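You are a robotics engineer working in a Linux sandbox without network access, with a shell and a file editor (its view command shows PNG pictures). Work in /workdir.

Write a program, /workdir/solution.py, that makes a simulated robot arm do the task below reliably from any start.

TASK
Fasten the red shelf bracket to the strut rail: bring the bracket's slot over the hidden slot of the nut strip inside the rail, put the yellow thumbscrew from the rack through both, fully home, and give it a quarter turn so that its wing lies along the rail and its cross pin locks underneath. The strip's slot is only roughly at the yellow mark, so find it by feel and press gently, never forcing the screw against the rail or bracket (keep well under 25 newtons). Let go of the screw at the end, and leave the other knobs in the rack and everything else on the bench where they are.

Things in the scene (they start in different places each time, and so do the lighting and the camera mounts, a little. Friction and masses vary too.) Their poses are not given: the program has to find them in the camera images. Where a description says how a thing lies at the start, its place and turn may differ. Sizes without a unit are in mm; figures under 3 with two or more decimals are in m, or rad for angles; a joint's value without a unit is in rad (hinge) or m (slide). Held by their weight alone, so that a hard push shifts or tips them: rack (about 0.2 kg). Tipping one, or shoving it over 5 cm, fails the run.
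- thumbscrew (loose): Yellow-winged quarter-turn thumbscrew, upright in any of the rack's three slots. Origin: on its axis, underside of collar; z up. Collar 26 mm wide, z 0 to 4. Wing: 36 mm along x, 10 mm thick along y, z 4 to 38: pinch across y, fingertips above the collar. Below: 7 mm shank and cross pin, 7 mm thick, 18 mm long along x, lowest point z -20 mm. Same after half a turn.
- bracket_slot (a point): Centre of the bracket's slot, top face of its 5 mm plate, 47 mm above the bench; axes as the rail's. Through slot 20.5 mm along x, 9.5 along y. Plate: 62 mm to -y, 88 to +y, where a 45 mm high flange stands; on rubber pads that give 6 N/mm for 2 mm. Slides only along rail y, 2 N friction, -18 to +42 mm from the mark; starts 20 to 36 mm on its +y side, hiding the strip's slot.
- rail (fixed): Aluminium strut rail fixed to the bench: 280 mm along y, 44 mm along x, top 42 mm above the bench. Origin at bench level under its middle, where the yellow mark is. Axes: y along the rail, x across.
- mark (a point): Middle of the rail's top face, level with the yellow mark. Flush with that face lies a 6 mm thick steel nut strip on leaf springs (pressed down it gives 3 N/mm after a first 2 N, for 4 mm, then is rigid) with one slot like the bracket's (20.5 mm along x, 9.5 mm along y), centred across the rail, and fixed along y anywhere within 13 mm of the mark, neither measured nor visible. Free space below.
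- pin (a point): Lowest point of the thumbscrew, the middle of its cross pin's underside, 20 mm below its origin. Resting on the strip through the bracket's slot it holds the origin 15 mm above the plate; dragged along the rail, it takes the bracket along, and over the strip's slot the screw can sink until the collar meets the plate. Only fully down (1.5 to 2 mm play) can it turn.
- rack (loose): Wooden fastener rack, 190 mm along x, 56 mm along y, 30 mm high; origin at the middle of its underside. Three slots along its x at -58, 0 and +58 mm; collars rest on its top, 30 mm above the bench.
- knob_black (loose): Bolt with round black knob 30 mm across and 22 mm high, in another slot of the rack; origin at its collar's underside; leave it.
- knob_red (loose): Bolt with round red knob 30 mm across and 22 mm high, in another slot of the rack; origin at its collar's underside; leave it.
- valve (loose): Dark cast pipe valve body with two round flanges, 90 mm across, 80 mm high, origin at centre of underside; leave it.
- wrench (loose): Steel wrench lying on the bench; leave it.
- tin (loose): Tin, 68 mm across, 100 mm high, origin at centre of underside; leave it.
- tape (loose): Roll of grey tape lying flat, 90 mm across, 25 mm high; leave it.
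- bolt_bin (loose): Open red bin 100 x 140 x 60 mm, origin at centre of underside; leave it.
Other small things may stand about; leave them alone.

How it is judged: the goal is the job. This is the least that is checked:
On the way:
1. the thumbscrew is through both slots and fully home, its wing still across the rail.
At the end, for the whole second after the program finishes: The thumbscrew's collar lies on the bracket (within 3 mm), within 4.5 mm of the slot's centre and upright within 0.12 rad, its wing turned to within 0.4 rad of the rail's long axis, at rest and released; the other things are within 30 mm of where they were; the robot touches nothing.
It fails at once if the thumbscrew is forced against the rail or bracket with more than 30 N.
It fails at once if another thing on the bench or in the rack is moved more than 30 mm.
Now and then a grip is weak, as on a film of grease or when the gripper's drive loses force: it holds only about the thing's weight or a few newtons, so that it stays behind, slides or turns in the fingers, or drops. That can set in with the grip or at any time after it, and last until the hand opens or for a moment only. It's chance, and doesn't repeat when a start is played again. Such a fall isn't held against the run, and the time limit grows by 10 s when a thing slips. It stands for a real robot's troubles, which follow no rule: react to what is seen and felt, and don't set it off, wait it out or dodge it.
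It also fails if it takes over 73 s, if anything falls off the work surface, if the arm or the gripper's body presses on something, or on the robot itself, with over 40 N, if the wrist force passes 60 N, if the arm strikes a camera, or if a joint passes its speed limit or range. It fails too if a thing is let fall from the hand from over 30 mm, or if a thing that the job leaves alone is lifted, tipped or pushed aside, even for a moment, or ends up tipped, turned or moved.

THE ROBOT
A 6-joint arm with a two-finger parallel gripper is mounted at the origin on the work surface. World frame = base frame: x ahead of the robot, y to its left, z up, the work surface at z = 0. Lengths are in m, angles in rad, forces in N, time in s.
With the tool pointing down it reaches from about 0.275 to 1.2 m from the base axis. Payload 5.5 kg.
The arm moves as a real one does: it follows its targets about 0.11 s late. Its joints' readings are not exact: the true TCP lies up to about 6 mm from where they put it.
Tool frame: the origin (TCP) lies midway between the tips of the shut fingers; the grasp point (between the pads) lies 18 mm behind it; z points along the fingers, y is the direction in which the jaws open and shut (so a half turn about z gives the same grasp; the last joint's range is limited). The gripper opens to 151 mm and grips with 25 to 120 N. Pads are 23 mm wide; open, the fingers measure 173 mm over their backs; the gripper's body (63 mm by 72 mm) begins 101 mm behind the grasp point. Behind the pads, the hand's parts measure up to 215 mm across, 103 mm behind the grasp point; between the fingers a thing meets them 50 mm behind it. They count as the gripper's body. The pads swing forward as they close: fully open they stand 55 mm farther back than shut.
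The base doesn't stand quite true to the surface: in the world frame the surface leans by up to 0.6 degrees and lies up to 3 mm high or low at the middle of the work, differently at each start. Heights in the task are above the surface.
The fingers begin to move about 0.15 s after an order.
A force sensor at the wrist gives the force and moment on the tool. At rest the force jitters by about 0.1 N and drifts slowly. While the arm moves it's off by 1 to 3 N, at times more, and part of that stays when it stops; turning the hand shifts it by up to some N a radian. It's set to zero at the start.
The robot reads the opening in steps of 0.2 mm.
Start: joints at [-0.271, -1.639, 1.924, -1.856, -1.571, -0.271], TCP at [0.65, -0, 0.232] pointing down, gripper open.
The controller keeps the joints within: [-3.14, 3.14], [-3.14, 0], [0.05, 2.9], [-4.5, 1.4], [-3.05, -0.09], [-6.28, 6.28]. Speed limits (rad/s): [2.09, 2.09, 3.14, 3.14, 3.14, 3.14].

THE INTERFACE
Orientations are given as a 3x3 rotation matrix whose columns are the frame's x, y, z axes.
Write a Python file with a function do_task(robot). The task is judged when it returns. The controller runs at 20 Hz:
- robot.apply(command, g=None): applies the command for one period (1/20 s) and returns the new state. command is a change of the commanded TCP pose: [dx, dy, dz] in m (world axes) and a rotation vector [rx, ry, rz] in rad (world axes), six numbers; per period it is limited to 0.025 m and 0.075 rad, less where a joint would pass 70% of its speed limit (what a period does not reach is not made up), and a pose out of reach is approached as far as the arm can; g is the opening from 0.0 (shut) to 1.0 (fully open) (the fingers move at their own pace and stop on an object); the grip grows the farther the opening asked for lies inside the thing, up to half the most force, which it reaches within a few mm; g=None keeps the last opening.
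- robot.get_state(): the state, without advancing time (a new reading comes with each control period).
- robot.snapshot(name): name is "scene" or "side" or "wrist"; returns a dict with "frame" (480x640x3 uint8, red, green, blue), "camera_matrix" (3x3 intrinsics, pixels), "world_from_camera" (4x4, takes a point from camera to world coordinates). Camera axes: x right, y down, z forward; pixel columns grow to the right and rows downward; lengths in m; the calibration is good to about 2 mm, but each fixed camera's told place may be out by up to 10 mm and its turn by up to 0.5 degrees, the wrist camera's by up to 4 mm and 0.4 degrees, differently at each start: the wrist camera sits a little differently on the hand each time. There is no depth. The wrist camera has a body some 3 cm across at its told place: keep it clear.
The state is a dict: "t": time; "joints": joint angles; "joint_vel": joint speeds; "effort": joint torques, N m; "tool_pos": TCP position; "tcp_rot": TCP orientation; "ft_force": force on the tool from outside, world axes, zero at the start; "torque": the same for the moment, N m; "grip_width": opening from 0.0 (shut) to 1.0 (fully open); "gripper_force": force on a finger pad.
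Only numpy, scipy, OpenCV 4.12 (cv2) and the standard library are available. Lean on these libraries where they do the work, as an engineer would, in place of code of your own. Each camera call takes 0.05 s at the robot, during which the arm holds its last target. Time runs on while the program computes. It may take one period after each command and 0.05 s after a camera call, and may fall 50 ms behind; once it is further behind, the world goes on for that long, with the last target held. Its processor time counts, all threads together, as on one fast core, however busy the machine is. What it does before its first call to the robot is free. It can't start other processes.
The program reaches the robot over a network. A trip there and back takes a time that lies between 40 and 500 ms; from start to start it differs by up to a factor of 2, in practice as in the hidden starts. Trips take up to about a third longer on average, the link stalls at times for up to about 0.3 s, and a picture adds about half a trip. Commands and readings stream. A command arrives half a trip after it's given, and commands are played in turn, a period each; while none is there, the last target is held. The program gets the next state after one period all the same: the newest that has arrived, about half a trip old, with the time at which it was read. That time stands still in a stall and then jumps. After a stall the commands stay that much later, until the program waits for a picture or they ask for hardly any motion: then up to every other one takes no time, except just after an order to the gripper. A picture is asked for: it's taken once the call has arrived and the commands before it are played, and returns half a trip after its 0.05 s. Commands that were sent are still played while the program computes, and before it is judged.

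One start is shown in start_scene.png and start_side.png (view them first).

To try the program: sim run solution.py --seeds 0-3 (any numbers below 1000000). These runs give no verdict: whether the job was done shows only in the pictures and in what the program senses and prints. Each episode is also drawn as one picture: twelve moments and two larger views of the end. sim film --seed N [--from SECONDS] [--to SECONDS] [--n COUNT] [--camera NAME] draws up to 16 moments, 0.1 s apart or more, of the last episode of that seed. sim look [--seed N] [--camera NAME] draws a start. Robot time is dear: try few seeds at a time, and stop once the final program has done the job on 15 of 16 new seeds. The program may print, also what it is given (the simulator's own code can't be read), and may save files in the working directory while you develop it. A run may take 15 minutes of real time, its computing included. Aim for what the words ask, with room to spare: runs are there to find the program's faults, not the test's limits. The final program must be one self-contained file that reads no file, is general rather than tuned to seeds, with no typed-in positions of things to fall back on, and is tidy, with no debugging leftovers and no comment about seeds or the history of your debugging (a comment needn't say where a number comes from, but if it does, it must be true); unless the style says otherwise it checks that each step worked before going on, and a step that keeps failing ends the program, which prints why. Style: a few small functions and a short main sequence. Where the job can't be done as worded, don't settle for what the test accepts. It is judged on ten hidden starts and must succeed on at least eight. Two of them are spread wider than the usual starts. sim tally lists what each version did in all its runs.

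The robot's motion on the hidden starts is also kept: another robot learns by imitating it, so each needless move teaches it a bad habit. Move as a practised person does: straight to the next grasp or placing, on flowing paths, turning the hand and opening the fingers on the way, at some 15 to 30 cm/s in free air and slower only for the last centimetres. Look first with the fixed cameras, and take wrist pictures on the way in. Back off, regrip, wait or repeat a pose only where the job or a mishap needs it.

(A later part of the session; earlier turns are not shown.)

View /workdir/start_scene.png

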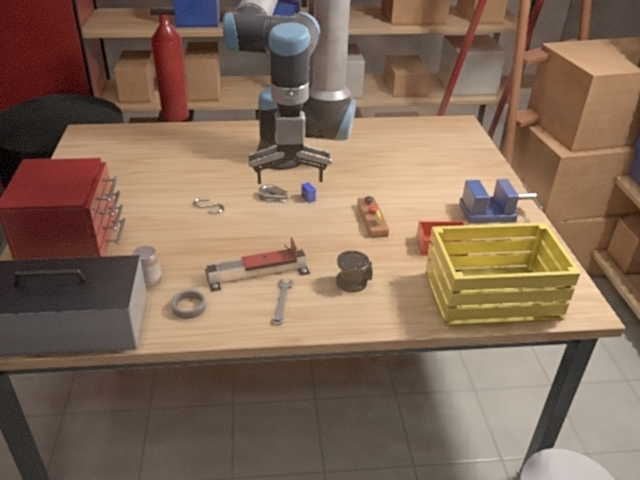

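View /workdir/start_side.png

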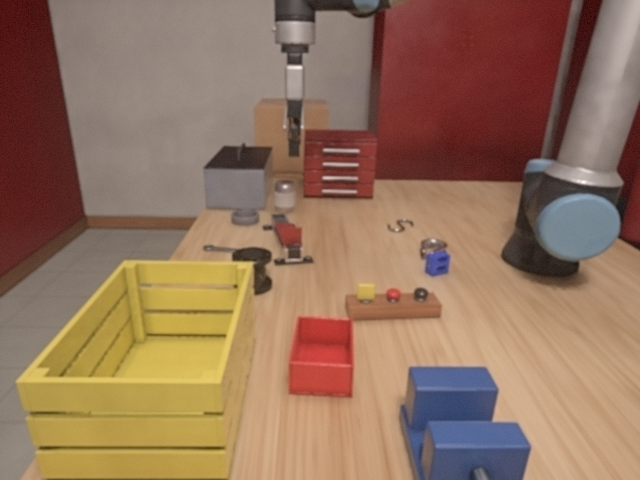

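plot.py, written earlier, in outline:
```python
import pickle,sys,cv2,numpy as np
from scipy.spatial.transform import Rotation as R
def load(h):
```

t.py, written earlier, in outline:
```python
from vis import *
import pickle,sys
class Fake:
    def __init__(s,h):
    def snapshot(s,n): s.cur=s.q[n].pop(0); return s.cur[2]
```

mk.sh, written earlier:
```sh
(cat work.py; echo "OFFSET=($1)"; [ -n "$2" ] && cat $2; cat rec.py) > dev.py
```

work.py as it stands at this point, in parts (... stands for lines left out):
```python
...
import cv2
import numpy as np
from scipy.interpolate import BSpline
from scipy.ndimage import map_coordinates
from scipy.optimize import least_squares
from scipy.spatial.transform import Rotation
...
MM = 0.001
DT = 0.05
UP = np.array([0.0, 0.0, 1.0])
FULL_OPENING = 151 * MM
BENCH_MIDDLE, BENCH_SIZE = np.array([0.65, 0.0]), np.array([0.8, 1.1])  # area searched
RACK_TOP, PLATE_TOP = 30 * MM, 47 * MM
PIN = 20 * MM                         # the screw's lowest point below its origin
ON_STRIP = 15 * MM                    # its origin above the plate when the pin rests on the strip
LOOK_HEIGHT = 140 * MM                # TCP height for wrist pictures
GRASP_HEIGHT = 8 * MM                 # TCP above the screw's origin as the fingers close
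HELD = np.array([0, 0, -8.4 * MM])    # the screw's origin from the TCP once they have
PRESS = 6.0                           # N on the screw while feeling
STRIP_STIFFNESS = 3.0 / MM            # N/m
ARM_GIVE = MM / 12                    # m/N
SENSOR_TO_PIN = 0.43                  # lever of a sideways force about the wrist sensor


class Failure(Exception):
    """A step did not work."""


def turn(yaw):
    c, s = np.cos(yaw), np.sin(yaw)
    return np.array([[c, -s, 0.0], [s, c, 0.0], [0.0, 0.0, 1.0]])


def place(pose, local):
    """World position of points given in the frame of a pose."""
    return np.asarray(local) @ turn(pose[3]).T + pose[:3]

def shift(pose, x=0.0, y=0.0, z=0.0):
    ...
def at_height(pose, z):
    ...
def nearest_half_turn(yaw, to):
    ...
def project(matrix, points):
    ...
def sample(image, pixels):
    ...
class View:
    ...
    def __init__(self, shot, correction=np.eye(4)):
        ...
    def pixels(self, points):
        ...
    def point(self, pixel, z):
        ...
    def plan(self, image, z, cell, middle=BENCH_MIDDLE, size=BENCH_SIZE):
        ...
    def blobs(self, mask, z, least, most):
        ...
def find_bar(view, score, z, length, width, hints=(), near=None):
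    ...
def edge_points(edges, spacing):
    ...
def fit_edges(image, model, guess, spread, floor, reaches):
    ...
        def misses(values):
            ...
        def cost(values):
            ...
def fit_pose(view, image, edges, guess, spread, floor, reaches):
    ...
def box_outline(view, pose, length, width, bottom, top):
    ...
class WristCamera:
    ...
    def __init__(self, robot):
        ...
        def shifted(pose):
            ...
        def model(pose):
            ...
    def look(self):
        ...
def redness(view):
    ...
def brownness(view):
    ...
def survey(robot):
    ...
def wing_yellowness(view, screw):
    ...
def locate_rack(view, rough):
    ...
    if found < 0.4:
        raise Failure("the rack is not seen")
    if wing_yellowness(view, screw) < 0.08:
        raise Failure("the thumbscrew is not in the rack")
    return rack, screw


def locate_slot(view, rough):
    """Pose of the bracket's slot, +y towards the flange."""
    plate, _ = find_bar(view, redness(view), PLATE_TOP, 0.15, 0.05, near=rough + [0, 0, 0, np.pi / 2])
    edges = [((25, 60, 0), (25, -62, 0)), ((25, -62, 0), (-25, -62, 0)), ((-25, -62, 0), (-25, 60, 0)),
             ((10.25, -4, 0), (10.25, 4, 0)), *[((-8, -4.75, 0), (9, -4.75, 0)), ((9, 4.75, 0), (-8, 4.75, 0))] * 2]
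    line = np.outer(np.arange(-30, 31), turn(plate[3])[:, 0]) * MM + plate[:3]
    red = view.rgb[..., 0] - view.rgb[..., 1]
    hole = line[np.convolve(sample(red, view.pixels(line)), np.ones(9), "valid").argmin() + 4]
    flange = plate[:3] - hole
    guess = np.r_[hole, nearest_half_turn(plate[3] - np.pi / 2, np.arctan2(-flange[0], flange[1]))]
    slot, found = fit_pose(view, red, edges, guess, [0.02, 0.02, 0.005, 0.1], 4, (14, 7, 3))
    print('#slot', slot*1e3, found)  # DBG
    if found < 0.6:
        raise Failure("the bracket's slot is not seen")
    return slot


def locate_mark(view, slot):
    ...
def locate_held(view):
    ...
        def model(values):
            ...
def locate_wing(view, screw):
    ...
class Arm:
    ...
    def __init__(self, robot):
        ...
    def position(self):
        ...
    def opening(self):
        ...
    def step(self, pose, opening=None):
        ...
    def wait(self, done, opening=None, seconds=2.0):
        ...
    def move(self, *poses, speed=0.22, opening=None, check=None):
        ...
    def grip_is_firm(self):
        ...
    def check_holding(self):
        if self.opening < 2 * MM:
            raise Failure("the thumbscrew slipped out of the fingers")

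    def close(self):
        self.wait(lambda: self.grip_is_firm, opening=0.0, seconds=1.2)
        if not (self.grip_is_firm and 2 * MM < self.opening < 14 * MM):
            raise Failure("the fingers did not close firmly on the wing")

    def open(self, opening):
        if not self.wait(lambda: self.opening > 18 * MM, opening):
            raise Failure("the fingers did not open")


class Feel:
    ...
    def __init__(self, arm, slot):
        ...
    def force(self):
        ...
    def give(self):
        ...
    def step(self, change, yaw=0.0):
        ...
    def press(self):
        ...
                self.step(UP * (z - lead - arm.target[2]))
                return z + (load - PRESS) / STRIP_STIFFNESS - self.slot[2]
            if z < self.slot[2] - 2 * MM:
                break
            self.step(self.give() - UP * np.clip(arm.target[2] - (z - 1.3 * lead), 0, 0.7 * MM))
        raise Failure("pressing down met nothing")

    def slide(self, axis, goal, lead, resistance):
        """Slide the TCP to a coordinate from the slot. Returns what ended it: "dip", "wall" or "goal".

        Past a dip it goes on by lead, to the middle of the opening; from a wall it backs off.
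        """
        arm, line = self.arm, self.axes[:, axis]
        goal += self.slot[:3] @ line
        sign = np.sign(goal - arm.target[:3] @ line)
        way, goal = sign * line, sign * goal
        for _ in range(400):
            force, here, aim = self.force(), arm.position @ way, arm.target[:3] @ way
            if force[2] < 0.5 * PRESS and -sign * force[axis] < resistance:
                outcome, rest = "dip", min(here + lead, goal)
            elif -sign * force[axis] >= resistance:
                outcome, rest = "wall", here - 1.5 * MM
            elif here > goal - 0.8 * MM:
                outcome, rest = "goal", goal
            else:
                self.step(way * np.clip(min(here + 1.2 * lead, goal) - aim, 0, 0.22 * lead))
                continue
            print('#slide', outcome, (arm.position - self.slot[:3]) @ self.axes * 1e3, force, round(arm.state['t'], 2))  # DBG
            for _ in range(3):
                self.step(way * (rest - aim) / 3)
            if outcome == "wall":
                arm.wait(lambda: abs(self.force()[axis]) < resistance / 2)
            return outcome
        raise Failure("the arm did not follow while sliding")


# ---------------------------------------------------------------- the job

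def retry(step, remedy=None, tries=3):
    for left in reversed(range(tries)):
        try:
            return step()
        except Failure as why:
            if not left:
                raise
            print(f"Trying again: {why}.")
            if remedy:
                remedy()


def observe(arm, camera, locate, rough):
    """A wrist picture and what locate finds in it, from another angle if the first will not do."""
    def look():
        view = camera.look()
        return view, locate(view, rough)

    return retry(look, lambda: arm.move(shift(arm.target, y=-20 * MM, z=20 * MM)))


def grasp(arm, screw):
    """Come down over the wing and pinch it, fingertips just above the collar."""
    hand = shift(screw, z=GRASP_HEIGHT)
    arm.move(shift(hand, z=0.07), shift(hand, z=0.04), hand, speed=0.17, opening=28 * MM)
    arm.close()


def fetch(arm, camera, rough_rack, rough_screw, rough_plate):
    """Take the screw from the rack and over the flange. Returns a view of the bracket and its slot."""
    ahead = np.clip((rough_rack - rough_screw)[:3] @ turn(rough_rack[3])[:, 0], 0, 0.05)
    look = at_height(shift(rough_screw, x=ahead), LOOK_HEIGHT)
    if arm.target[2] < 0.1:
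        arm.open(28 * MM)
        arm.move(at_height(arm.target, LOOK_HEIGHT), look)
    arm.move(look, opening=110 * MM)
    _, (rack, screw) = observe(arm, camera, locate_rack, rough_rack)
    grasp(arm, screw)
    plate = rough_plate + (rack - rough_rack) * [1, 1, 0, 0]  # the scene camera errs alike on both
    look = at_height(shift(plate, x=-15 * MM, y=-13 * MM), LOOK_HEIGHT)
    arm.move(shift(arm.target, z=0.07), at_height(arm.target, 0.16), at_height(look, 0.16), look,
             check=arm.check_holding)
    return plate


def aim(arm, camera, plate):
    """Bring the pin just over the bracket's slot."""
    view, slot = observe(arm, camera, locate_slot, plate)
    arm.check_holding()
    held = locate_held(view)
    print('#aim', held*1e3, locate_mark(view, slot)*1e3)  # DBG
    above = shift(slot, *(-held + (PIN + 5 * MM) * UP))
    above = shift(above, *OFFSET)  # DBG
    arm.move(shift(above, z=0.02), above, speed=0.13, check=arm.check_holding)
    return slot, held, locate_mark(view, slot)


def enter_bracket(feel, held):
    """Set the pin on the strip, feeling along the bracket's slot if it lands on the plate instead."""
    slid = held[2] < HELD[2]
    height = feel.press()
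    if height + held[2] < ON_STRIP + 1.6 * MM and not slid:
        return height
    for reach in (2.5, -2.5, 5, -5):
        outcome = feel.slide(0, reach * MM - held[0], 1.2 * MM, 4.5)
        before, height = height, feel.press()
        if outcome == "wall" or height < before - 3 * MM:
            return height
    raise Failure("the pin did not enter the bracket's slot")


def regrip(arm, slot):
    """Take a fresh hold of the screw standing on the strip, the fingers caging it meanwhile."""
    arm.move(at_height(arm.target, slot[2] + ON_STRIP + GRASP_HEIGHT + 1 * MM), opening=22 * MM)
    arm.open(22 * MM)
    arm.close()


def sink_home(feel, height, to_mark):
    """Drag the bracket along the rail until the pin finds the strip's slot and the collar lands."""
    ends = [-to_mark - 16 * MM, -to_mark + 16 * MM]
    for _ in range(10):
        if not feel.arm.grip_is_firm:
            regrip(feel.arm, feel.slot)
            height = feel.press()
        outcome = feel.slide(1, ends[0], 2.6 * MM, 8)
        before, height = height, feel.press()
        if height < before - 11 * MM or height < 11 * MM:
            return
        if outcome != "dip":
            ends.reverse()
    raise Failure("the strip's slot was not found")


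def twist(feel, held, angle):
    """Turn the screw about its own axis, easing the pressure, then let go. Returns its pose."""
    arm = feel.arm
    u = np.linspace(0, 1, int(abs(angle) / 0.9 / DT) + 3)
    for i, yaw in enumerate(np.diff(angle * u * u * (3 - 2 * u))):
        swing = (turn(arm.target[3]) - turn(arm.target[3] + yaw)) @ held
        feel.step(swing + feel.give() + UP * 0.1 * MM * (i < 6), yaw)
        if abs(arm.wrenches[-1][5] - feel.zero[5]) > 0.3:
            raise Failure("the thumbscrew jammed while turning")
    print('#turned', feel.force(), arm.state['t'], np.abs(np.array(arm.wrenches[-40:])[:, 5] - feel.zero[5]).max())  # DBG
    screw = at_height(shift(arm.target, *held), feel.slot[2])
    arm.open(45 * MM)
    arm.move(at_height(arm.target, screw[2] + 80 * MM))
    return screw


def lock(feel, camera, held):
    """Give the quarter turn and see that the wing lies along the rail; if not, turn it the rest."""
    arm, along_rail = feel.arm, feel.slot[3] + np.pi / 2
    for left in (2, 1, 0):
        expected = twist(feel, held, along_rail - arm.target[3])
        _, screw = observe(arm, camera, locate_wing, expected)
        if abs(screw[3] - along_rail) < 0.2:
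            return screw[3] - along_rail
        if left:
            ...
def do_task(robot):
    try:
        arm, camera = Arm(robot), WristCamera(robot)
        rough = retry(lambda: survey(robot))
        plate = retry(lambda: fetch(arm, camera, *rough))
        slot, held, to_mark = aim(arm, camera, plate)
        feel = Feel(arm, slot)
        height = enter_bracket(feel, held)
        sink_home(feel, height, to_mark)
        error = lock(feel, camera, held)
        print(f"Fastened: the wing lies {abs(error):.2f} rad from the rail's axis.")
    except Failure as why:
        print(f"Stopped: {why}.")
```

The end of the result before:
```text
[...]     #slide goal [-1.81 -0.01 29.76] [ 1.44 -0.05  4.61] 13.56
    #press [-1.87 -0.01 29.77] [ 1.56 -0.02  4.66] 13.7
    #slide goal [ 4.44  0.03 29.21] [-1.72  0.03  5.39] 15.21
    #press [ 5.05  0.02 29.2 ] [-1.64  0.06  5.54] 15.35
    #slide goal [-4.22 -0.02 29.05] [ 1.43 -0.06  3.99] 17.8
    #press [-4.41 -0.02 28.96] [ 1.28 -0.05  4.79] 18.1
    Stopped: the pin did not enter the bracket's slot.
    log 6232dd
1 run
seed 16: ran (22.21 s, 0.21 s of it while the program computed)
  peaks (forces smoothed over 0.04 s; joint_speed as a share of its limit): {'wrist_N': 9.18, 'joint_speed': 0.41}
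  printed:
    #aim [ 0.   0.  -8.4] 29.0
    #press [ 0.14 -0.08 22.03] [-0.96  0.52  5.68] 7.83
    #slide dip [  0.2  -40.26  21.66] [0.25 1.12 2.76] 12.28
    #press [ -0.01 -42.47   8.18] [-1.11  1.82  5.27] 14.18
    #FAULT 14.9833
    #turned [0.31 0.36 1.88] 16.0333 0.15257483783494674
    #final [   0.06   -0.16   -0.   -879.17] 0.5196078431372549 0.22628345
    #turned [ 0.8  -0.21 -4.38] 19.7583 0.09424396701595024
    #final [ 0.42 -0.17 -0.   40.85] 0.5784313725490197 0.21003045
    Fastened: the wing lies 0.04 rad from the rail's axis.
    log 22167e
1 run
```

```bash
cd /workdir; python3 plot.py 166c66 3 13; cp p.png p1.png; python3 plot.py 6232dd; cat > z.py <<'E'
import pickle,cv2,numpy as np,sys
rows=[]
for h in sys.argv[1:]:
    d=pickle.load(open(f'd/run_{h}.pkl','rb'))
    w=[x[2]['frame'][...,::-1] for x in d['shots'] if x[0]=='wrist']
    r=[w[-2],w[-1],cv2.resize(w[-1][215:335,305:465],None,fx=4,fy=4,interpolation=cv2.INTER_CUBIC)]
    rows.append(np.hstack(r))
cv2.imwrite('m0.png',np.vstack(rows))
E
python3 z.py 166c66 6232dd; sim film --seed 14 --from 7 --to 11 --n 8 --camera wrist;  sim film --seed 15 --from 3.5 --to 12 --n 16 --camera wrist
```

View /workdir/p1.png

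View /workdir/p.png

View /workdir/m0.png

```text
picture: /workdir/pics/part_0_14.png
picture: /workdir/pics/part_1_15.png
```

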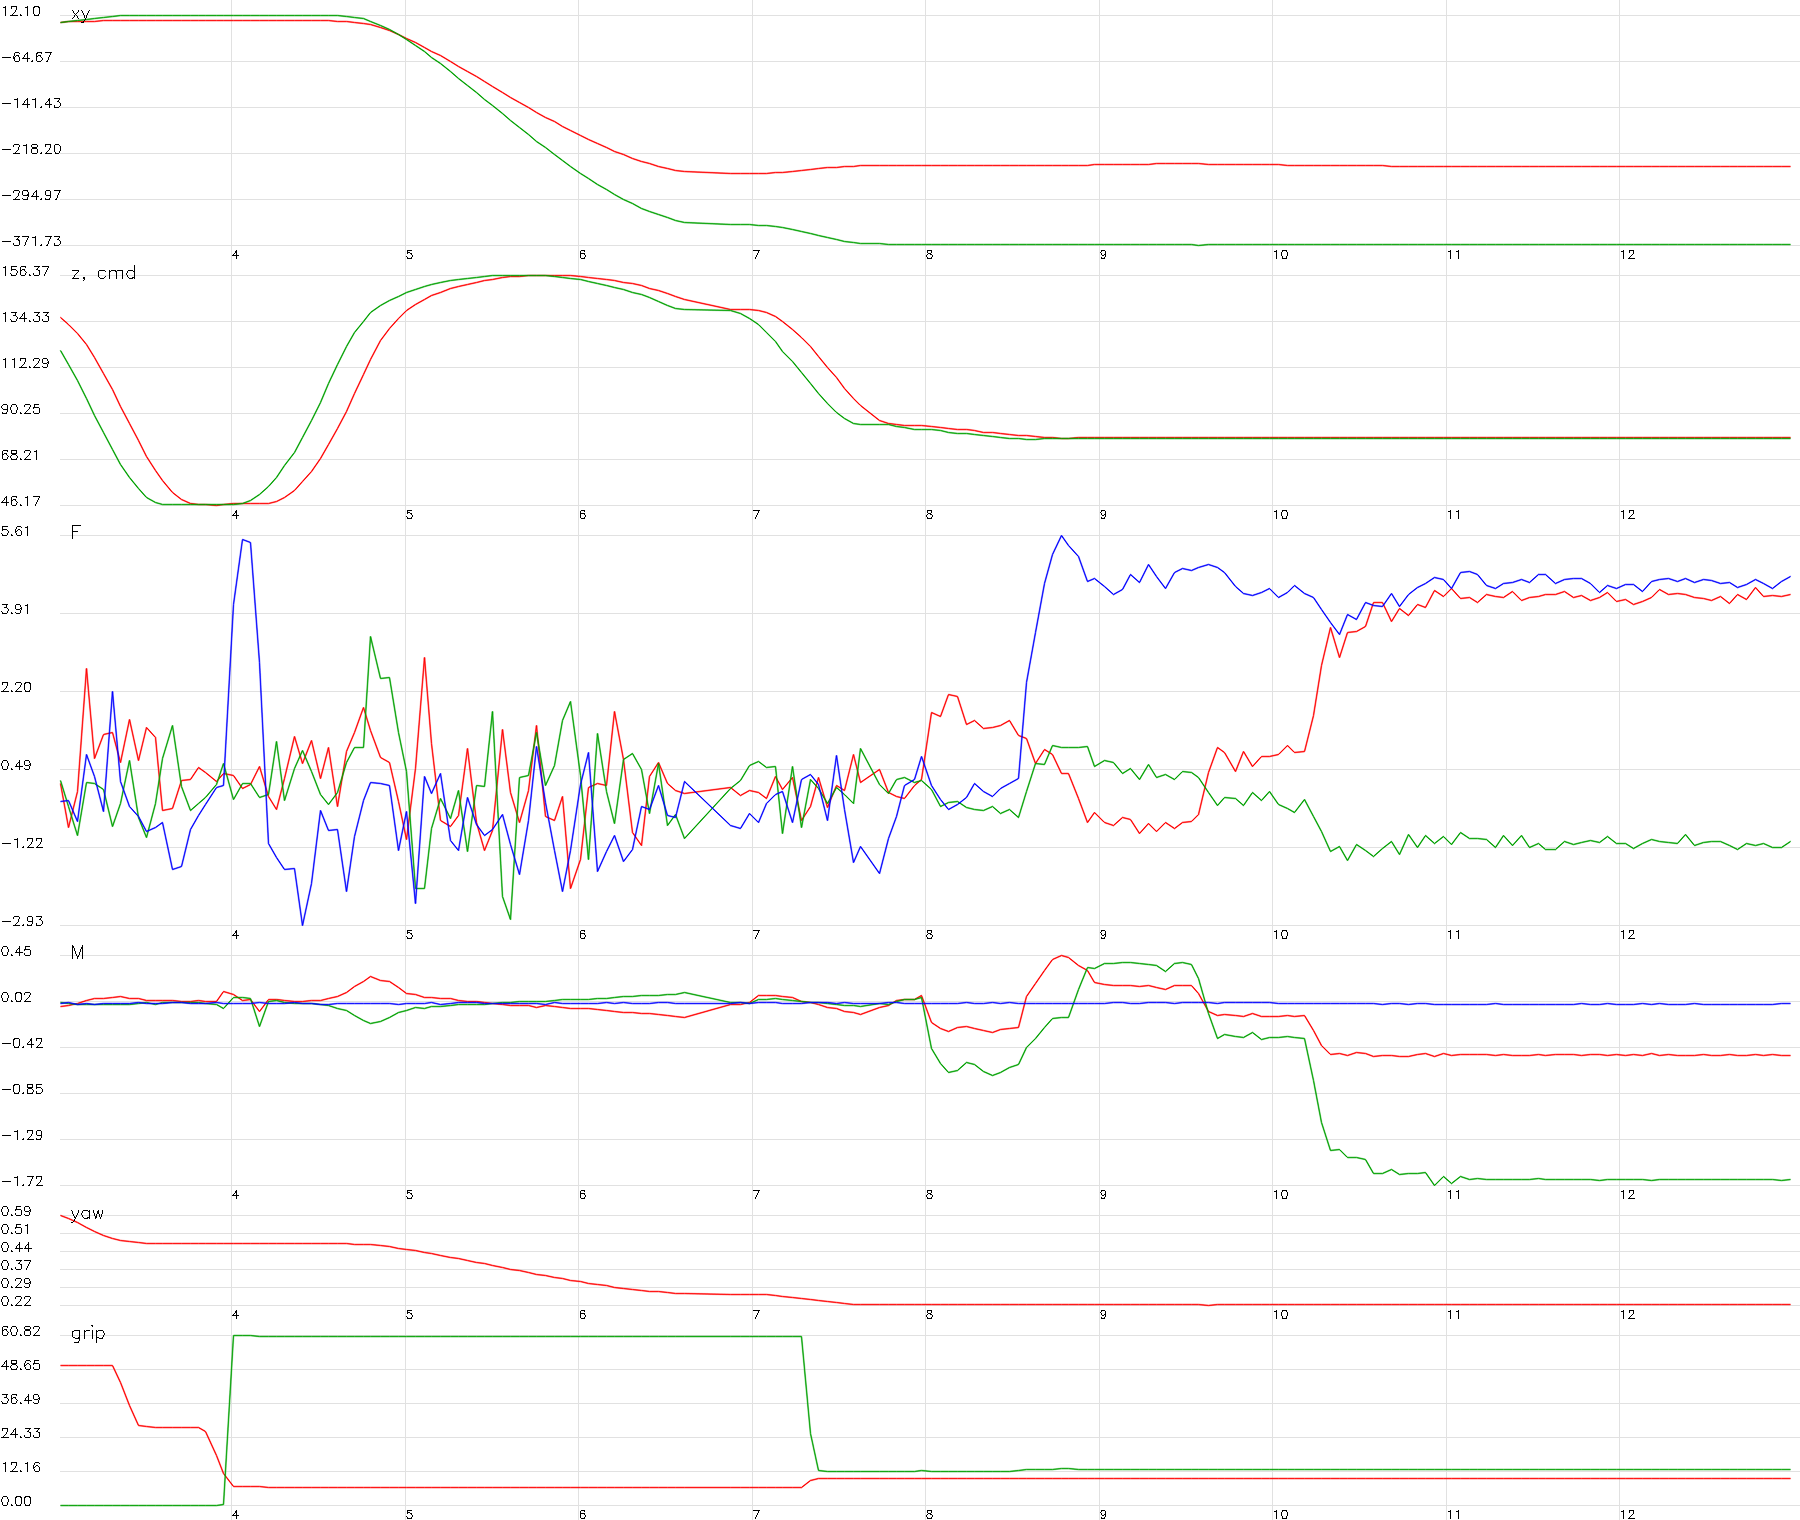

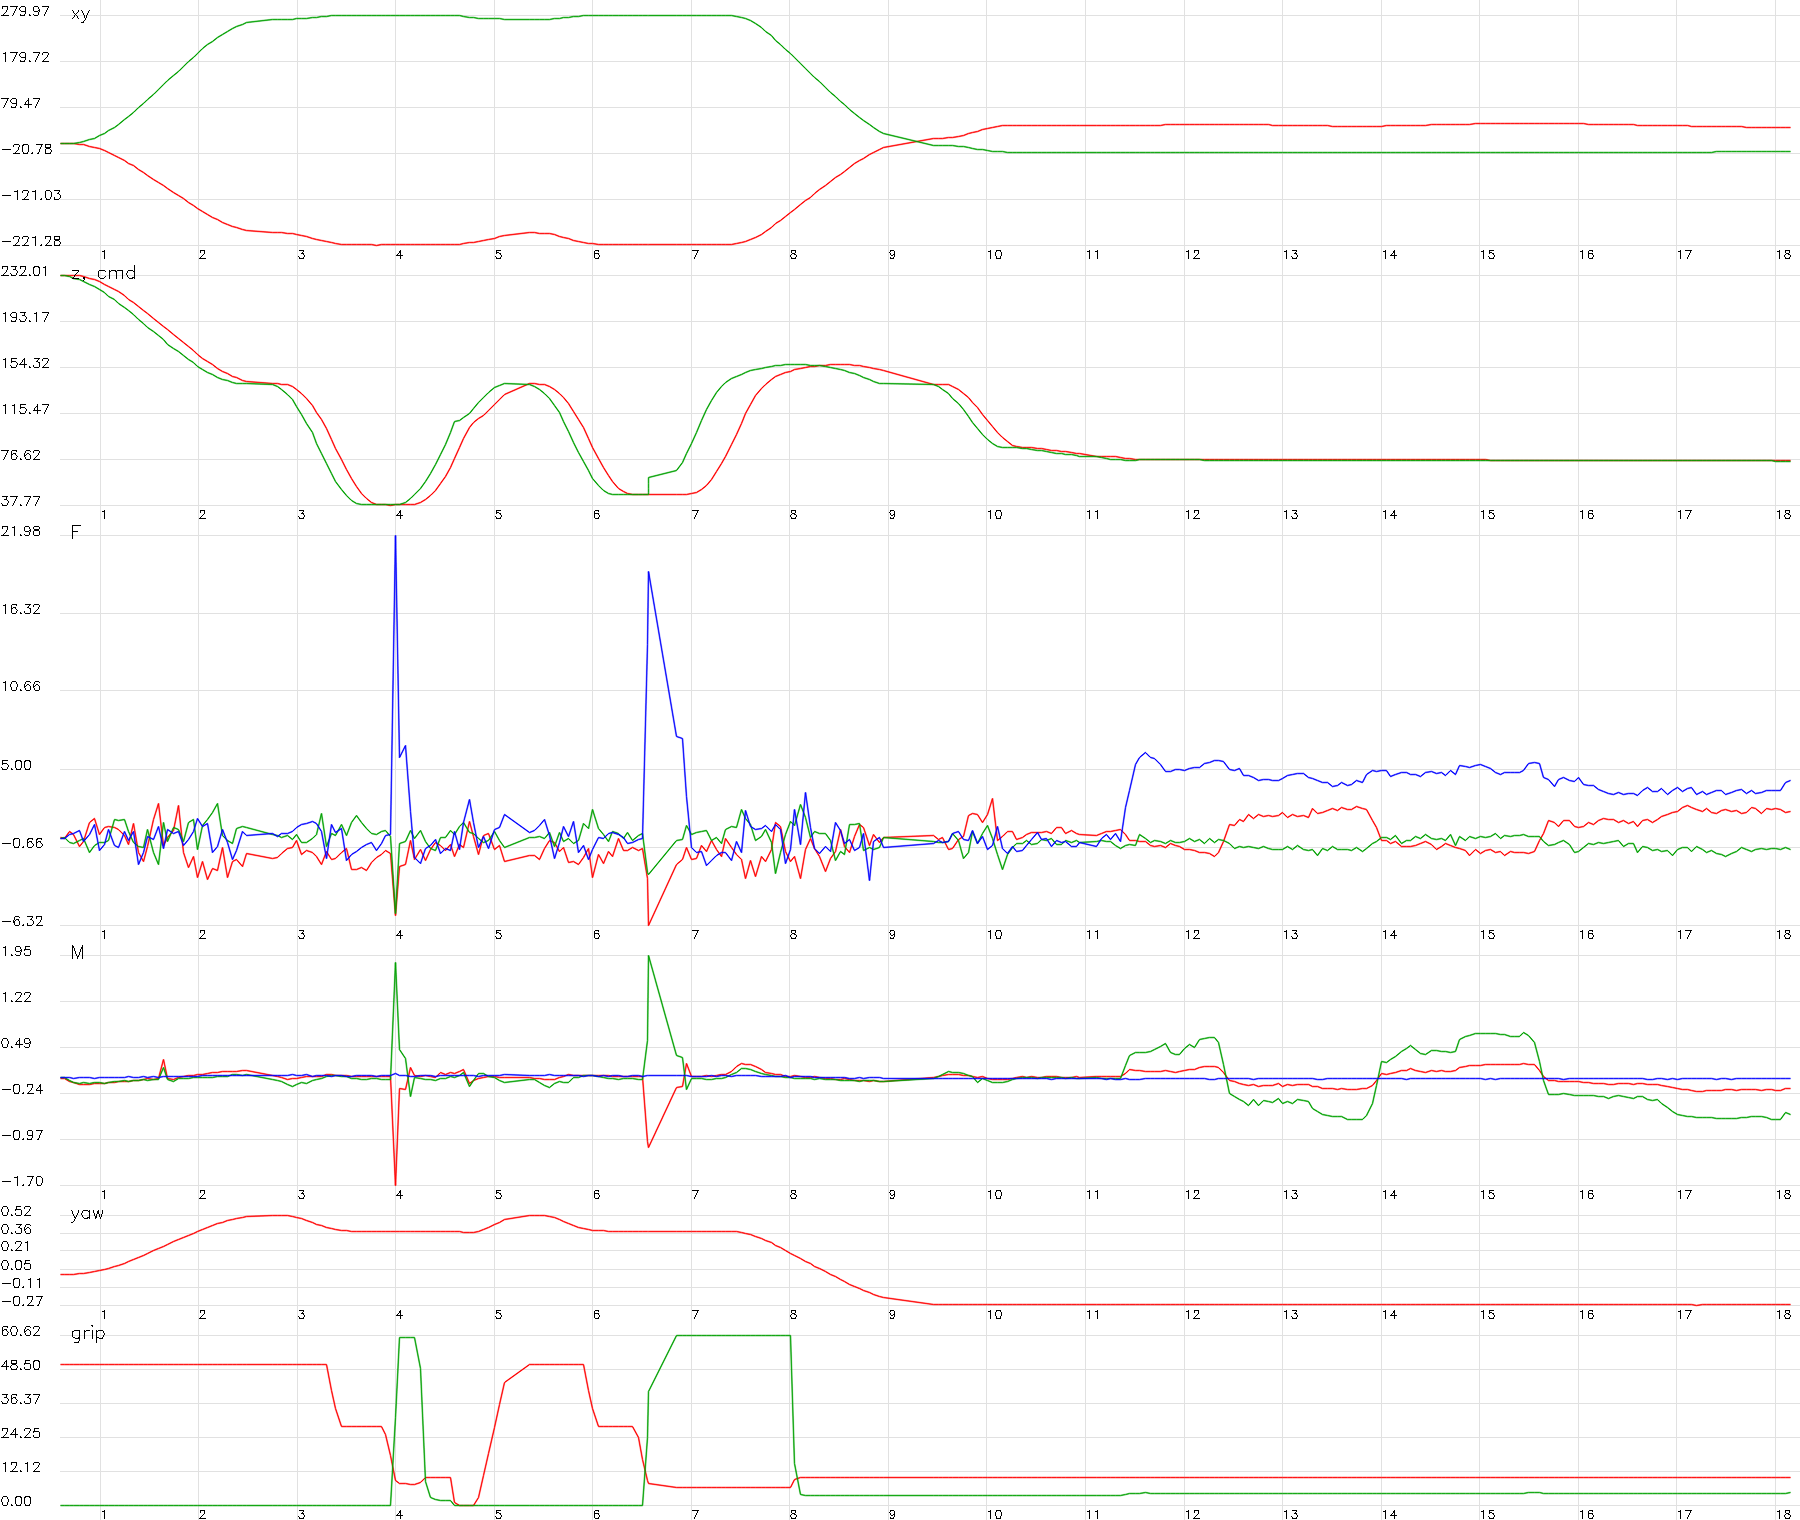

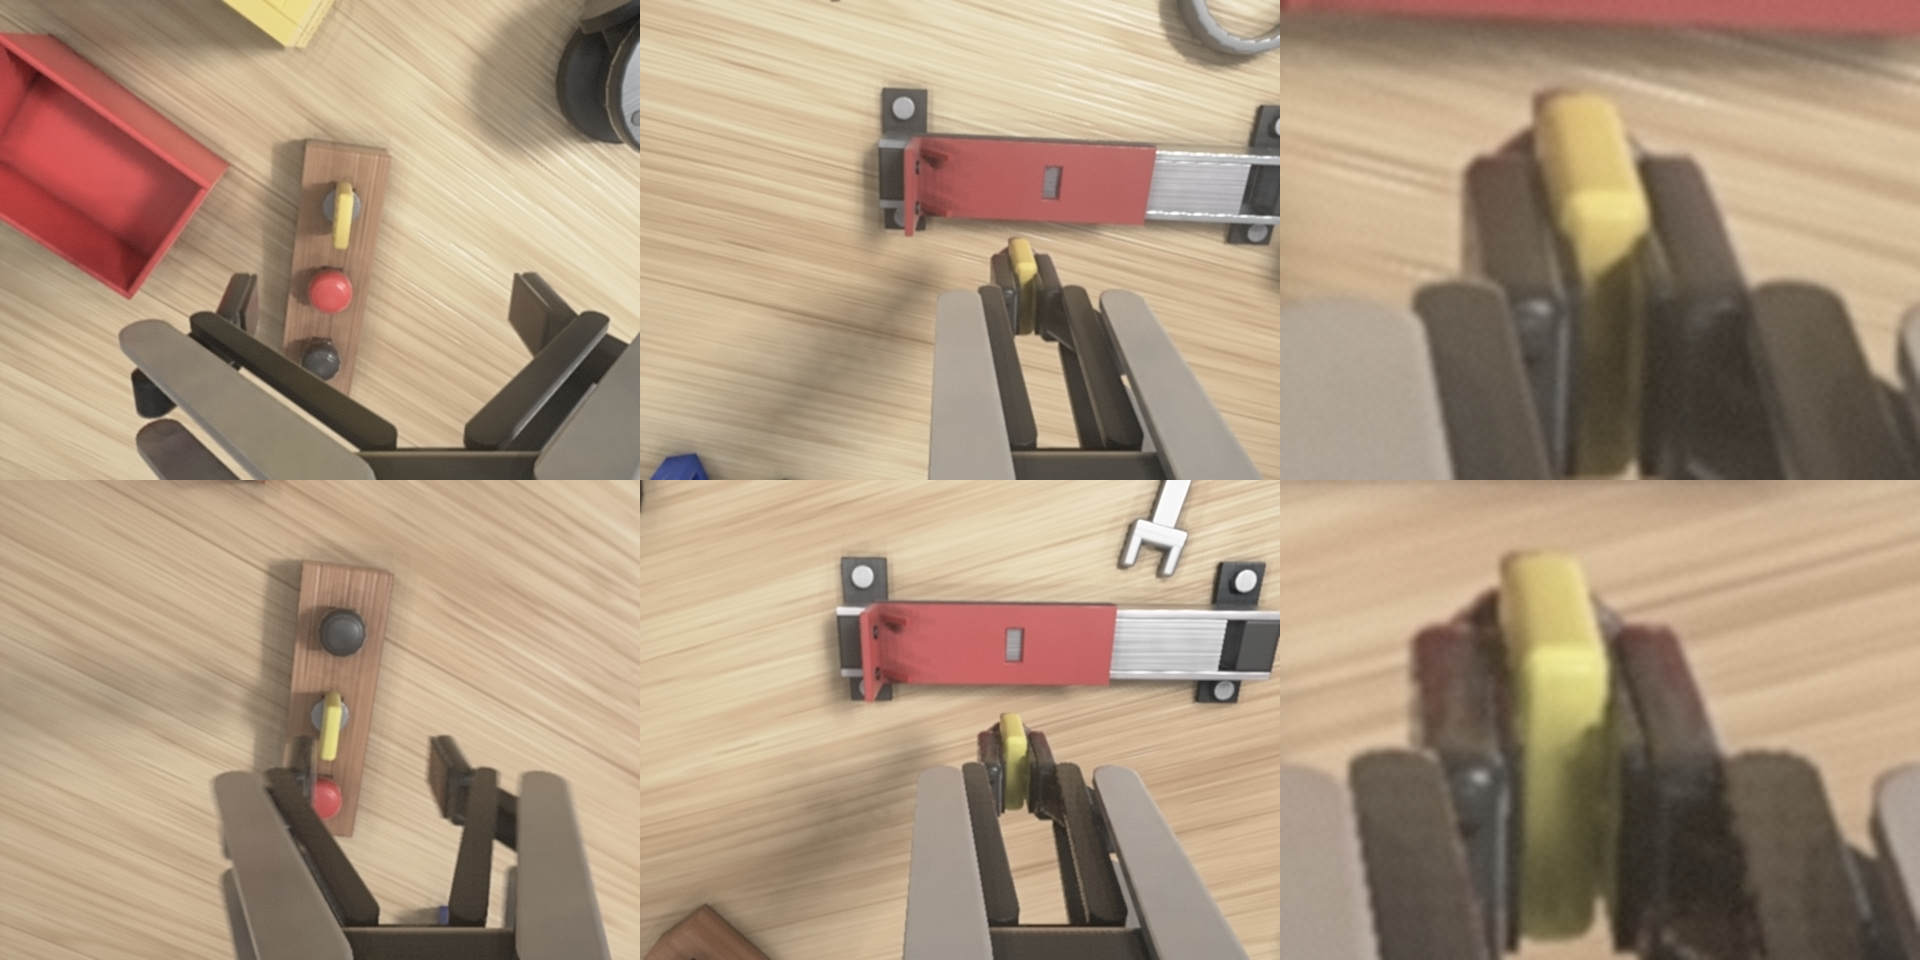

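```bash
cd /workdir; cat > t4.py <<'E'
from plot import *
import glob
np.set_printoptions(precision=2,suppress=True,linewidth=200)
for h in [f[6:12] for f in sorted(glob.glob('d/run_*'))]:
    d,t,p,f,m,rr,w,gf,c=load(h)
    ws=[x for x in d['shots'] if x[0]=='wrist']; i1=ws[3 if h in('68afe0','6232dd') else 2][1]
    j=i1+np.argmax(p[i1:,2]-p[i1:,2].min()<0.03); 
    k=i1+15+np.argmax(f[i1+15:,2]>3); z0=f[k-12:k-5,2].mean()
    s=slice(k-3,k+5); F=f[s,2]-z0; z=(p[k,2]-p[s,2])*1e3; u=F>2.3
    print(h,'k=%.1f'%np.polyfit(z[u],F[u],1)[0],z,F)
E
python3 t4.py
cat > t3.py <<'E'
from work import *
import work,builtins
from t import Fake
from plot import load
import glob,sys
np.set_printoptions(precision=2,suppress=True,linewidth=170)
work.print=lambda *a:None
E_=[]
for h in [f[6:12] for f in sorted(glob.glob('d/run_*'))]:
    if h=='4f9246': continue
    d,t,p,f,m,rr,w,gf,c=load(h)
    r=Fake(h); cam=WristCamera(r); rack,screw,plate=survey(r); v=cam.look(); vs=[v]
    if h in('68afe0','6232dd'): v=cam.look(); vs.append(v)
    r2,screw=locate_rack(v,rack); i0=r.cur[1]
    v2=cam.look(); i1=r.cur[1]; s=locate_slot(v2,plate+(r2-rack)*[1,1,0,0])
    gz=c[i0:i1,2].min(); j=i1+p[i1:,2].argmin(); 
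    k=(np.arange(len(t))>i1)&(gf>20)&(p[:,2]<p[j,2]+.0015)&(f[:,2]>2)
    if h=='166c66': home=.0133
    elif h=='6232dd': home=.0163
    else: home=np.median(p[k,2]+(f[k,2]+.7)/6000)-s[2]
    true=gz+.0004-home
    for v in vs:
      r2,screw=locate_rack(v,rack)
      brown = v.rgb[..., 0] + 8 - (v.rgb[..., 1] + 8) * np.exp(v.wood[0])
      pts=edge_points(box_outline(v,r2,190,56,-30,0),1.5); g=np.sign(pts)*[1,1,0]*(abs(abs(pts[0])-[.095,.028,9])<1e-6)
      o=[]
      for fat,sf,sz in((0,.002,.005),(.0003,.0001,.003),(.0004,.00005,.001)):
        x,q=fit_edges(brown,lambda x:v.pixels(place(x,pts+g*x[4])),[*at_height(r2,.0315),fat],[.01,.01,sz,.1,sf],2,(6,3,3)); o.append(x)
      e=(np.array([r2[2],*[x[2] for x in o]])-true)*1e3; E_.append(e)
      print(h,e,'fat %.2f'%(o[0][4]*1e3),round(q,2))
print(np.mean(E_,0),np.std(E_,0))
E
python3 t3.py
```

```text
0958ee k=2.7 [-1.51 -0.96 -0.4   0.    0.37  0.75  0.92  0.79] [ 0.17 -0.02  3.12  4.15  5.41  6.06  6.58  6.67]
166c66 k=2.9 [-1.21 -0.78 -0.36  0.    0.28  0.55  0.74  0.69] [0.27 0.39 2.49 3.58 4.66 5.3  5.72 5.5 ]
22167e k=2.8 [-1.35 -0.86 -0.51  0.    0.37  0.51  0.5   0.5 ] [-0.03  2.34  3.2   4.54  5.76  5.98  6.06  6.06]
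284fb4 k=2.3 [-1.53 -1.   -0.49  0.    0.5   0.81  0.82  0.65] [-0.01  0.43  2.79  4.01  5.11  5.73  5.71  5.65]
2fe466 k=2.7 [-0.41 -0.28 -0.13  0.    0.11  0.26  0.38  0.53] [2.38 2.58 3.12 3.34 3.34 4.25 4.44 4.89]
357516 k=2.4 [-1.35 -0.81 -0.4   0.    0.45  0.81  0.9   0.67] [0.11 0.28 2.98 4.45 5.44 6.3  5.99 6.  ]
4ca0f6 k=2.5 [-1.62 -0.99 -0.43  0.    0.51  0.91  1.05  0.98] [-0.51 -0.55  2.42  3.55  4.66  5.79  6.14  5.91]
4f9246 k=2.5 [-1.41 -0.88 -0.45  0.    0.36  0.52  0.52  0.41] [0.15 1.77 3.57 4.58 5.27 6.11 6.07 5.51]
6232dd k=2.9 [-1.44 -0.99 -0.41  0.    0.47  0.78  0.96  0.91] [0.72 0.14 2.62 3.84 5.74 6.21 6.6  6.24]
68afe0 k=4.2 [-1.69 -1.14 -0.6   0.    0.4   0.84  0.88  0.59] [ 0.05 -0.59 -0.29  3.97  5.46  7.47  7.52  7.35]
733125 k=2.7 [-1.42 -0.99 -0.39  0.    0.39  0.7   0.9   0.72] [-0.15 -0.22  2.72  3.88  5.2   6.15  6.13  5.68]
7554ad k=3.4 [-1.45 -0.78 -0.3   0.    0.37  0.75  0.95  0.97] [0.09 0.33 2.46 3.66 4.89 6.15 6.93 6.75]
79dd6c k=2.5 [-1.54 -0.98 -0.36  0.    0.56  0.9   1.08  1.07] [-0.55 -0.28  2.44  3.51  4.54  5.36  6.11  6.15]
7d111e k=3.1 [-1.51 -0.92 -0.44  0.    0.32  0.44  0.45  0.45] [0.22 2.29 3.51 4.31 5.37 5.95 6.1  6.36]
81a6e7 k=2.6 [-1.44 -0.91 -0.47  0.    0.39  0.7   0.72  0.59] [0.26 0.25 1.84 3.48 4.73 5.21 5.4  5.16]
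f012e3 k=2.9 [-1.24 -0.73 -0.31  0.    0.34  0.61  0.67  0.56] [0.1  2.16 3.3  4.6  5.44 6.13 6.22 5.88]
f0bf68 k=2.7 [-0.37 -0.25 -0.13  0.    0.1   0.25  0.37  0.47] [2.91 3.45 3.56 4.   4.29 4.81 5.08 5.08]
0958ee [-0.69 -2.87 -2.9  -2.05] fat 0.27 0.93
166c66 [ 4.91  0.77  0.89 -1.53] fat 0.41 0.66
22167e [ 0.51 -1.57 -0.75 -0.95] fat 0.55 0.84
284fb4 [-0.02  0.1  -1.17 -2.37] fat -0.03 0.81
2fe466 [-1.78 -4.12 -3.24 -3.55] fat 0.58 0.88
357516 [ 1.92  1.47  0.72 -0.62] fat 0.08 0.99
4ca0f6 [ 1.73 -2.84 -1.58 -1.37] fat 0.41 0.84
6232dd [-0.59 -3.99 -1.93 -1.62] fat 0.83 0.83
6232dd [ 7.91 -4.01  3.84  1.33] fat 1.08 0.7
68afe0 [-1.13 -5.28 -3.24 -3.3 ] fat 0.88 0.93
68afe0 [ 2.36 -4.82 -3.09 -3.19] fat 0.75 0.78
733125 [ 0.42  1.89 -0.59 -0.54] fat -0.30 0.79
7554ad [-0.68 -4.98  4.24 -1.99] fat 1.23 0.64
79dd6c [0.96 0.76 0.08 3.52] fat 0.05 0.68
7d111e [-0.37 -0.89 -1.91 -0.18] fat 0.09 0.7
81a6e7 [ 1.07 -3.64 -0.46 -0.36] fat 1.22 0.73
f012e3 [-0.74 -2.32 -1.99 -1.36] fat 0.36 0.93
f0bf68 [-1.1  -1.42 -2.15 -2.56] fat 0.08 0.83
[ 0.82 -2.1  -0.84 -1.26] [2.32 2.27 2.12 1.67]
```

```bash
cd /workdir; python3 - <<'E'
s=open('work.py').read()
def rep(a,b):
    global s
    assert s.count(a)==1,a
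    s=s.replace(a,b)
rep('''    """A step did not work."""
''','''    """A step did not work."""


class Slip(Failure):
    """The fingers do not hold the screw."""
''')
rep('raise Failure("the thumbscrew slipped out','raise Slip("the thumbscrew slipped out')
rep('raise Failure("the fingers did not close','raise Slip("the fingers did not close')
rep("self.opening > 18 * MM, opening)","self.opening > 0.8 * opening, opening)")
a=s.index("    def slide("); b=s.index("def observe")
s=s[:a]+'''    def slide(self, axis, goal, lead, resistance):
        """Slide the TCP to a coordinate from the slot. Returns what ended it: "dip", "wall" or "goal".

        Past a dip it goes on by lead, to the middle of the opening; from a wall it backs off.
        """
        arm, line = self.arm, self.axes[:, axis]
        goal += self.slot[:3] @ line
        sign = np.sign(goal - arm.target[:3] @ line) or 1.0
        way, goal, trail = sign * line, sign * goal, []
        while True:
            force, here, aim = self.force(), arm.position @ way, arm.target[:3] @ way
            trail.append(here)
            if -sign * force[axis] > resistance or len(trail) > 30 and here - trail[-30] < 0.2 * MM:
                outcome, rest = "wall", here - 1.5 * MM
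            elif force[2] < 0.5 * PRESS:
                outcome, rest = "dip", min(here + lead, goal)
            elif here > goal - 0.8 * MM:
                outcome, rest = "goal", goal
            else:
                advance, give = np.clip(min(here + 1.2 * lead, goal) - aim, 0, 0.22 * lead), self.give()
                self.step(give + way * (advance - give @ way))
                continue
            print('#slide', outcome, (arm.position - self.slot[:3]) @ self.axes * 1e3, force, round(arm.state['t'], 2))  # DBG
            for _ in range(3):
                self.step(way * (rest - aim) / 3)
            if outcome == "wall":
                arm.wait(lambda: arm.position @ way < here - 0.5 * MM)
            return outcome


# ---------------------------------------------------------------- the job

def retry(step, remedy=None, on=Failure, tries=3):
    for left in reversed(range(tries)):
        try:
            return step()
        except on as why:
            if not left:
                raise
            print(f"Trying again: {why}.")
            if remedy:
                remedy()


'''+s[b:]
a=s.index("def grasp"); b=s.index("def regrip")
s=s[:a]+'''def grasp(arm, screw):
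    """Come down over the wing and pinch it, fingertips just above the collar."""
    hand = shift(screw, z=GRASP_HEIGHT)
    arm.move(shift(hand, z=0.07), shift(hand, z=0.04), hand, speed=0.15, opening=28 * MM)
    arm.close()


def fetch(arm, camera, rough_rack, rough_screw, rough_plate):
    """Take the screw from the rack and over the flange to where the wrist camera sees the bracket."""
    ahead = np.clip((rough_rack - rough_screw)[:3] @ turn(rough_rack[3])[:, 0], 0, 0.05)
    look = at_height(shift(rough_screw, x=ahead), LOOK_HEIGHT)
    arm.move(at_height(arm.target, max(arm.target[2], LOOK_HEIGHT)), look, opening=FULL_OPENING)
    if arm.opening < 0.8 * FULL_OPENING:  # the fingers would hide the rack's end, which gives its height
        arm.open(FULL_OPENING)
    _, (rack, screw) = observe(arm, camera, locate_rack, rough_rack)
    grasp(arm, screw)
    plate = rough_plate + (rack - rough_rack) * [1, 1, 0, 0]  # the scene camera errs alike on both
    look = at_height(shift(plate, x=-15 * MM, y=-13 * MM), LOOK_HEIGHT)
    arm.move(shift(arm.target, z=0.07), at_height(arm.target, 0.16), at_height(look, 0.16), look,
             check=arm.check_holding)


def withdraw(arm):
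    """Lift the screw clear of the bracket, back to where the camera sees both."""
    arm.check_holding()
    arm.move(shift(arm.target, z=0.03), at_height(arm.target, LOOK_HEIGHT),
             at_height(shift(arm.target, x=-25 * MM), LOOK_HEIGHT), speed=0.12)


def enter_bracket(feel, held):
    """Set the pin on the strip, feeling along the bracket's slot if it may be on the plate instead."""
    height = feel.press()
    if height + held[2] < ON_STRIP + 1.6 * MM and held[2] == HELD[2]:
        return height
    for reach in (2.8, -2.8, 5, -5, 0):
        outcome = feel.slide(0, reach * MM - held[0], 1.4 * MM, 3.5)
        before, height = height, feel.press()
        if outcome == "wall" or height < before - 3 * MM:
            break
    return height  # a slippery grip feels no wall, so the search along the rail has the last word


'''+s[b:]
a=s.index("def sink_home"); b=s.index("def twist")
s=s[:a]+'''def sink_home(feel, height, to_mark):
    """Drag the bracket along the rail until the pin finds the strip's slot and the collar lands."""
    ends = sorted([-to_mark - 16 * MM, -to_mark + 16 * MM], key=abs, reverse=True)
    for _ in range(10):
        if not feel.arm.grip_is_firm:
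            regrip(feel.arm, feel.slot)
            height = feel.press()
        if height < 11 * MM:  # over the strip, the collar would stop the fingertips well above this
            return
        outcome = feel.slide(1, ends[0], 2.6 * MM, 8)
        before, height = height, feel.press()
        if height < before - 11 * MM or height < 11 * MM:
            return
        if outcome != "dip":
            ends.pop(0)
        if not ends:
            break
    raise Failure("the strip's slot was not found")


def insert(arm, camera):
    """Put the screw through both slots and fully home."""
    plate = at_height(shift(arm.target, x=25 * MM, y=13 * MM), PLATE_TOP)
    view, slot = observe(arm, camera, locate_slot, plate)
    arm.check_holding()
    held, to_mark = locate_held(view), locate_mark(view, slot)
    print('#aim', held*1e3, to_mark*1e3)  # DBG
    above = shift(slot, *(-held + (PIN + 5 * MM) * UP))
    above = shift(above, *OFFSET)  # DBG
    arm.move(shift(above, z=0.02), above, speed=0.13, check=arm.check_holding)
    feel = Feel(arm, slot)
    sink_home(feel, enter_bracket(feel, held), to_mark)
    return feel, held


'''+s[b:]
rep('''        plate = retry(lambda: fetch(arm, camera, *rough))
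        slot, held, to_mark = aim(arm, camera, plate)
        feel = Feel(arm, slot)
        height = enter_bracket(feel, held)
        sink_home(feel, height, to_mark)
''','''        retry(lambda: fetch(arm, camera, *rough), on=Slip)
        feel, held = retry(lambda: insert(arm, camera), lambda: withdraw(arm), tries=2)
''')
rep('''        if height < 11 * MM:  # over the strip, the collar would stop the fingertips well above this
            return
''','')
rep('''        if height < before - 11 * MM or height < 11 * MM:
            return
''','''        if height < before - 11 * MM or height < 11 * MM:  # lower than the strip would ever allow
            return
''')
rep('''def locate_slot(view, rough):
    """Pose of the bracket's slot, +y towards the flange."""
    plate, _ = find_bar(view, redness(view), PLATE_TOP, 0.15, 0.05, near=rough + [0, 0, 0, np.pi / 2])''','''def locate_slot(view, rough):
    """Pose of the bracket's slot, +y towards the flange."""
    plate, _ = find_bar(view, redness(view), PLATE_TOP, 0.15, 0.05, near=rough + [0, 0, 0, np.pi / 2])''')
open('work.py','w').write(s)
E
sed -i 's/s.n+=n==.wrist.; s.k=0/s.n+=n=="wrist"; s.k=0/' fault.py
cat > go.sh <<'E'
(echo "$1"; cat fault.py) > f2.py; sh mk.sh ${3:-0,0,0} f2.py; sim run dev.py --seeds $2 | grep -v 'drawn\|#cal\|#surv\|#slot\|#held'
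E
sh go.sh "MODE='drive';K0=5;W=9.3" 14; sh go.sh "MODE='grease';K0=45;W=9.88" 15
```

```text
seed 14: ran (18.9 s, 0.29 s of it while the program computed)
  peaks (forces smoothed over 0.04 s; joint_speed as a share of its limit): {'wrist_N': 9.65, 'joint_speed': 0.41}
  printed:
    #rack [591.37 282.67  30.06 470.55] 0.7213114754098361 [-0.06 -0.5   0.28]
    #aim [ 0.67  0.   -8.4 ] 29.500000000000004
    #FAULT 7.1667
    #press [-0.53 -0.12 23.47] [-0.7   0.54  4.9 ] 9.12
    #press [-0.49 -0.16 23.59] [-0.72  0.51  4.71] 10.18
    #slide dip [ -0.47 -27.48  23.03] [0.26 0.76 1.83] 12.82
    #press [ -0.65 -29.72   9.5 ] [-1.1   1.88  5.14] 14.47
    #turned [-0.59  0.01  4.5 ] 16.3167 0.02329251031003167
    #final [-0.85  0.85 -0.   44.66] 0.6274509803921569 0.18096489
    Fastened: the wing lies 0.04 rad from the rail's axis.
    log 166c66
1 run
seed 15: ran (18.59 s, 0.13 s of it while the program computed)
  peaks (forces smoothed over 0.04 s; joint_speed as a share of its limit): {'wrist_N': 9.59, 'joint_speed': 0.41}
  printed:
    #rack [428.98 279.55  29.58 377.82] 0.7759562841530054 [-0.41  0.33 -0.06]
    #aim [ 0.39  0.   -8.4 ] 27.5
    #press [-0.32  0.01 22.12] [-0.99  0.11  4.61] 9.02
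    #FAULT 9.1167
    #slide dip [ -0.24 -36.27  21.44] [0.27 1.89 1.62] 12.62
    #press [ -0.39 -38.49   6.71] [-1.25  1.08  5.47] 14.27
    #turned [ 0.22 -0.36  3.45] 16.1167 0.09969002184744954
    #final [-0.14 -1.27 -0.   55.71] 0.6372549019607843 0.22976875
    Fastened: the wing lies 0.06 rad from the rail's axis.
    log 6232dd
1 run
```

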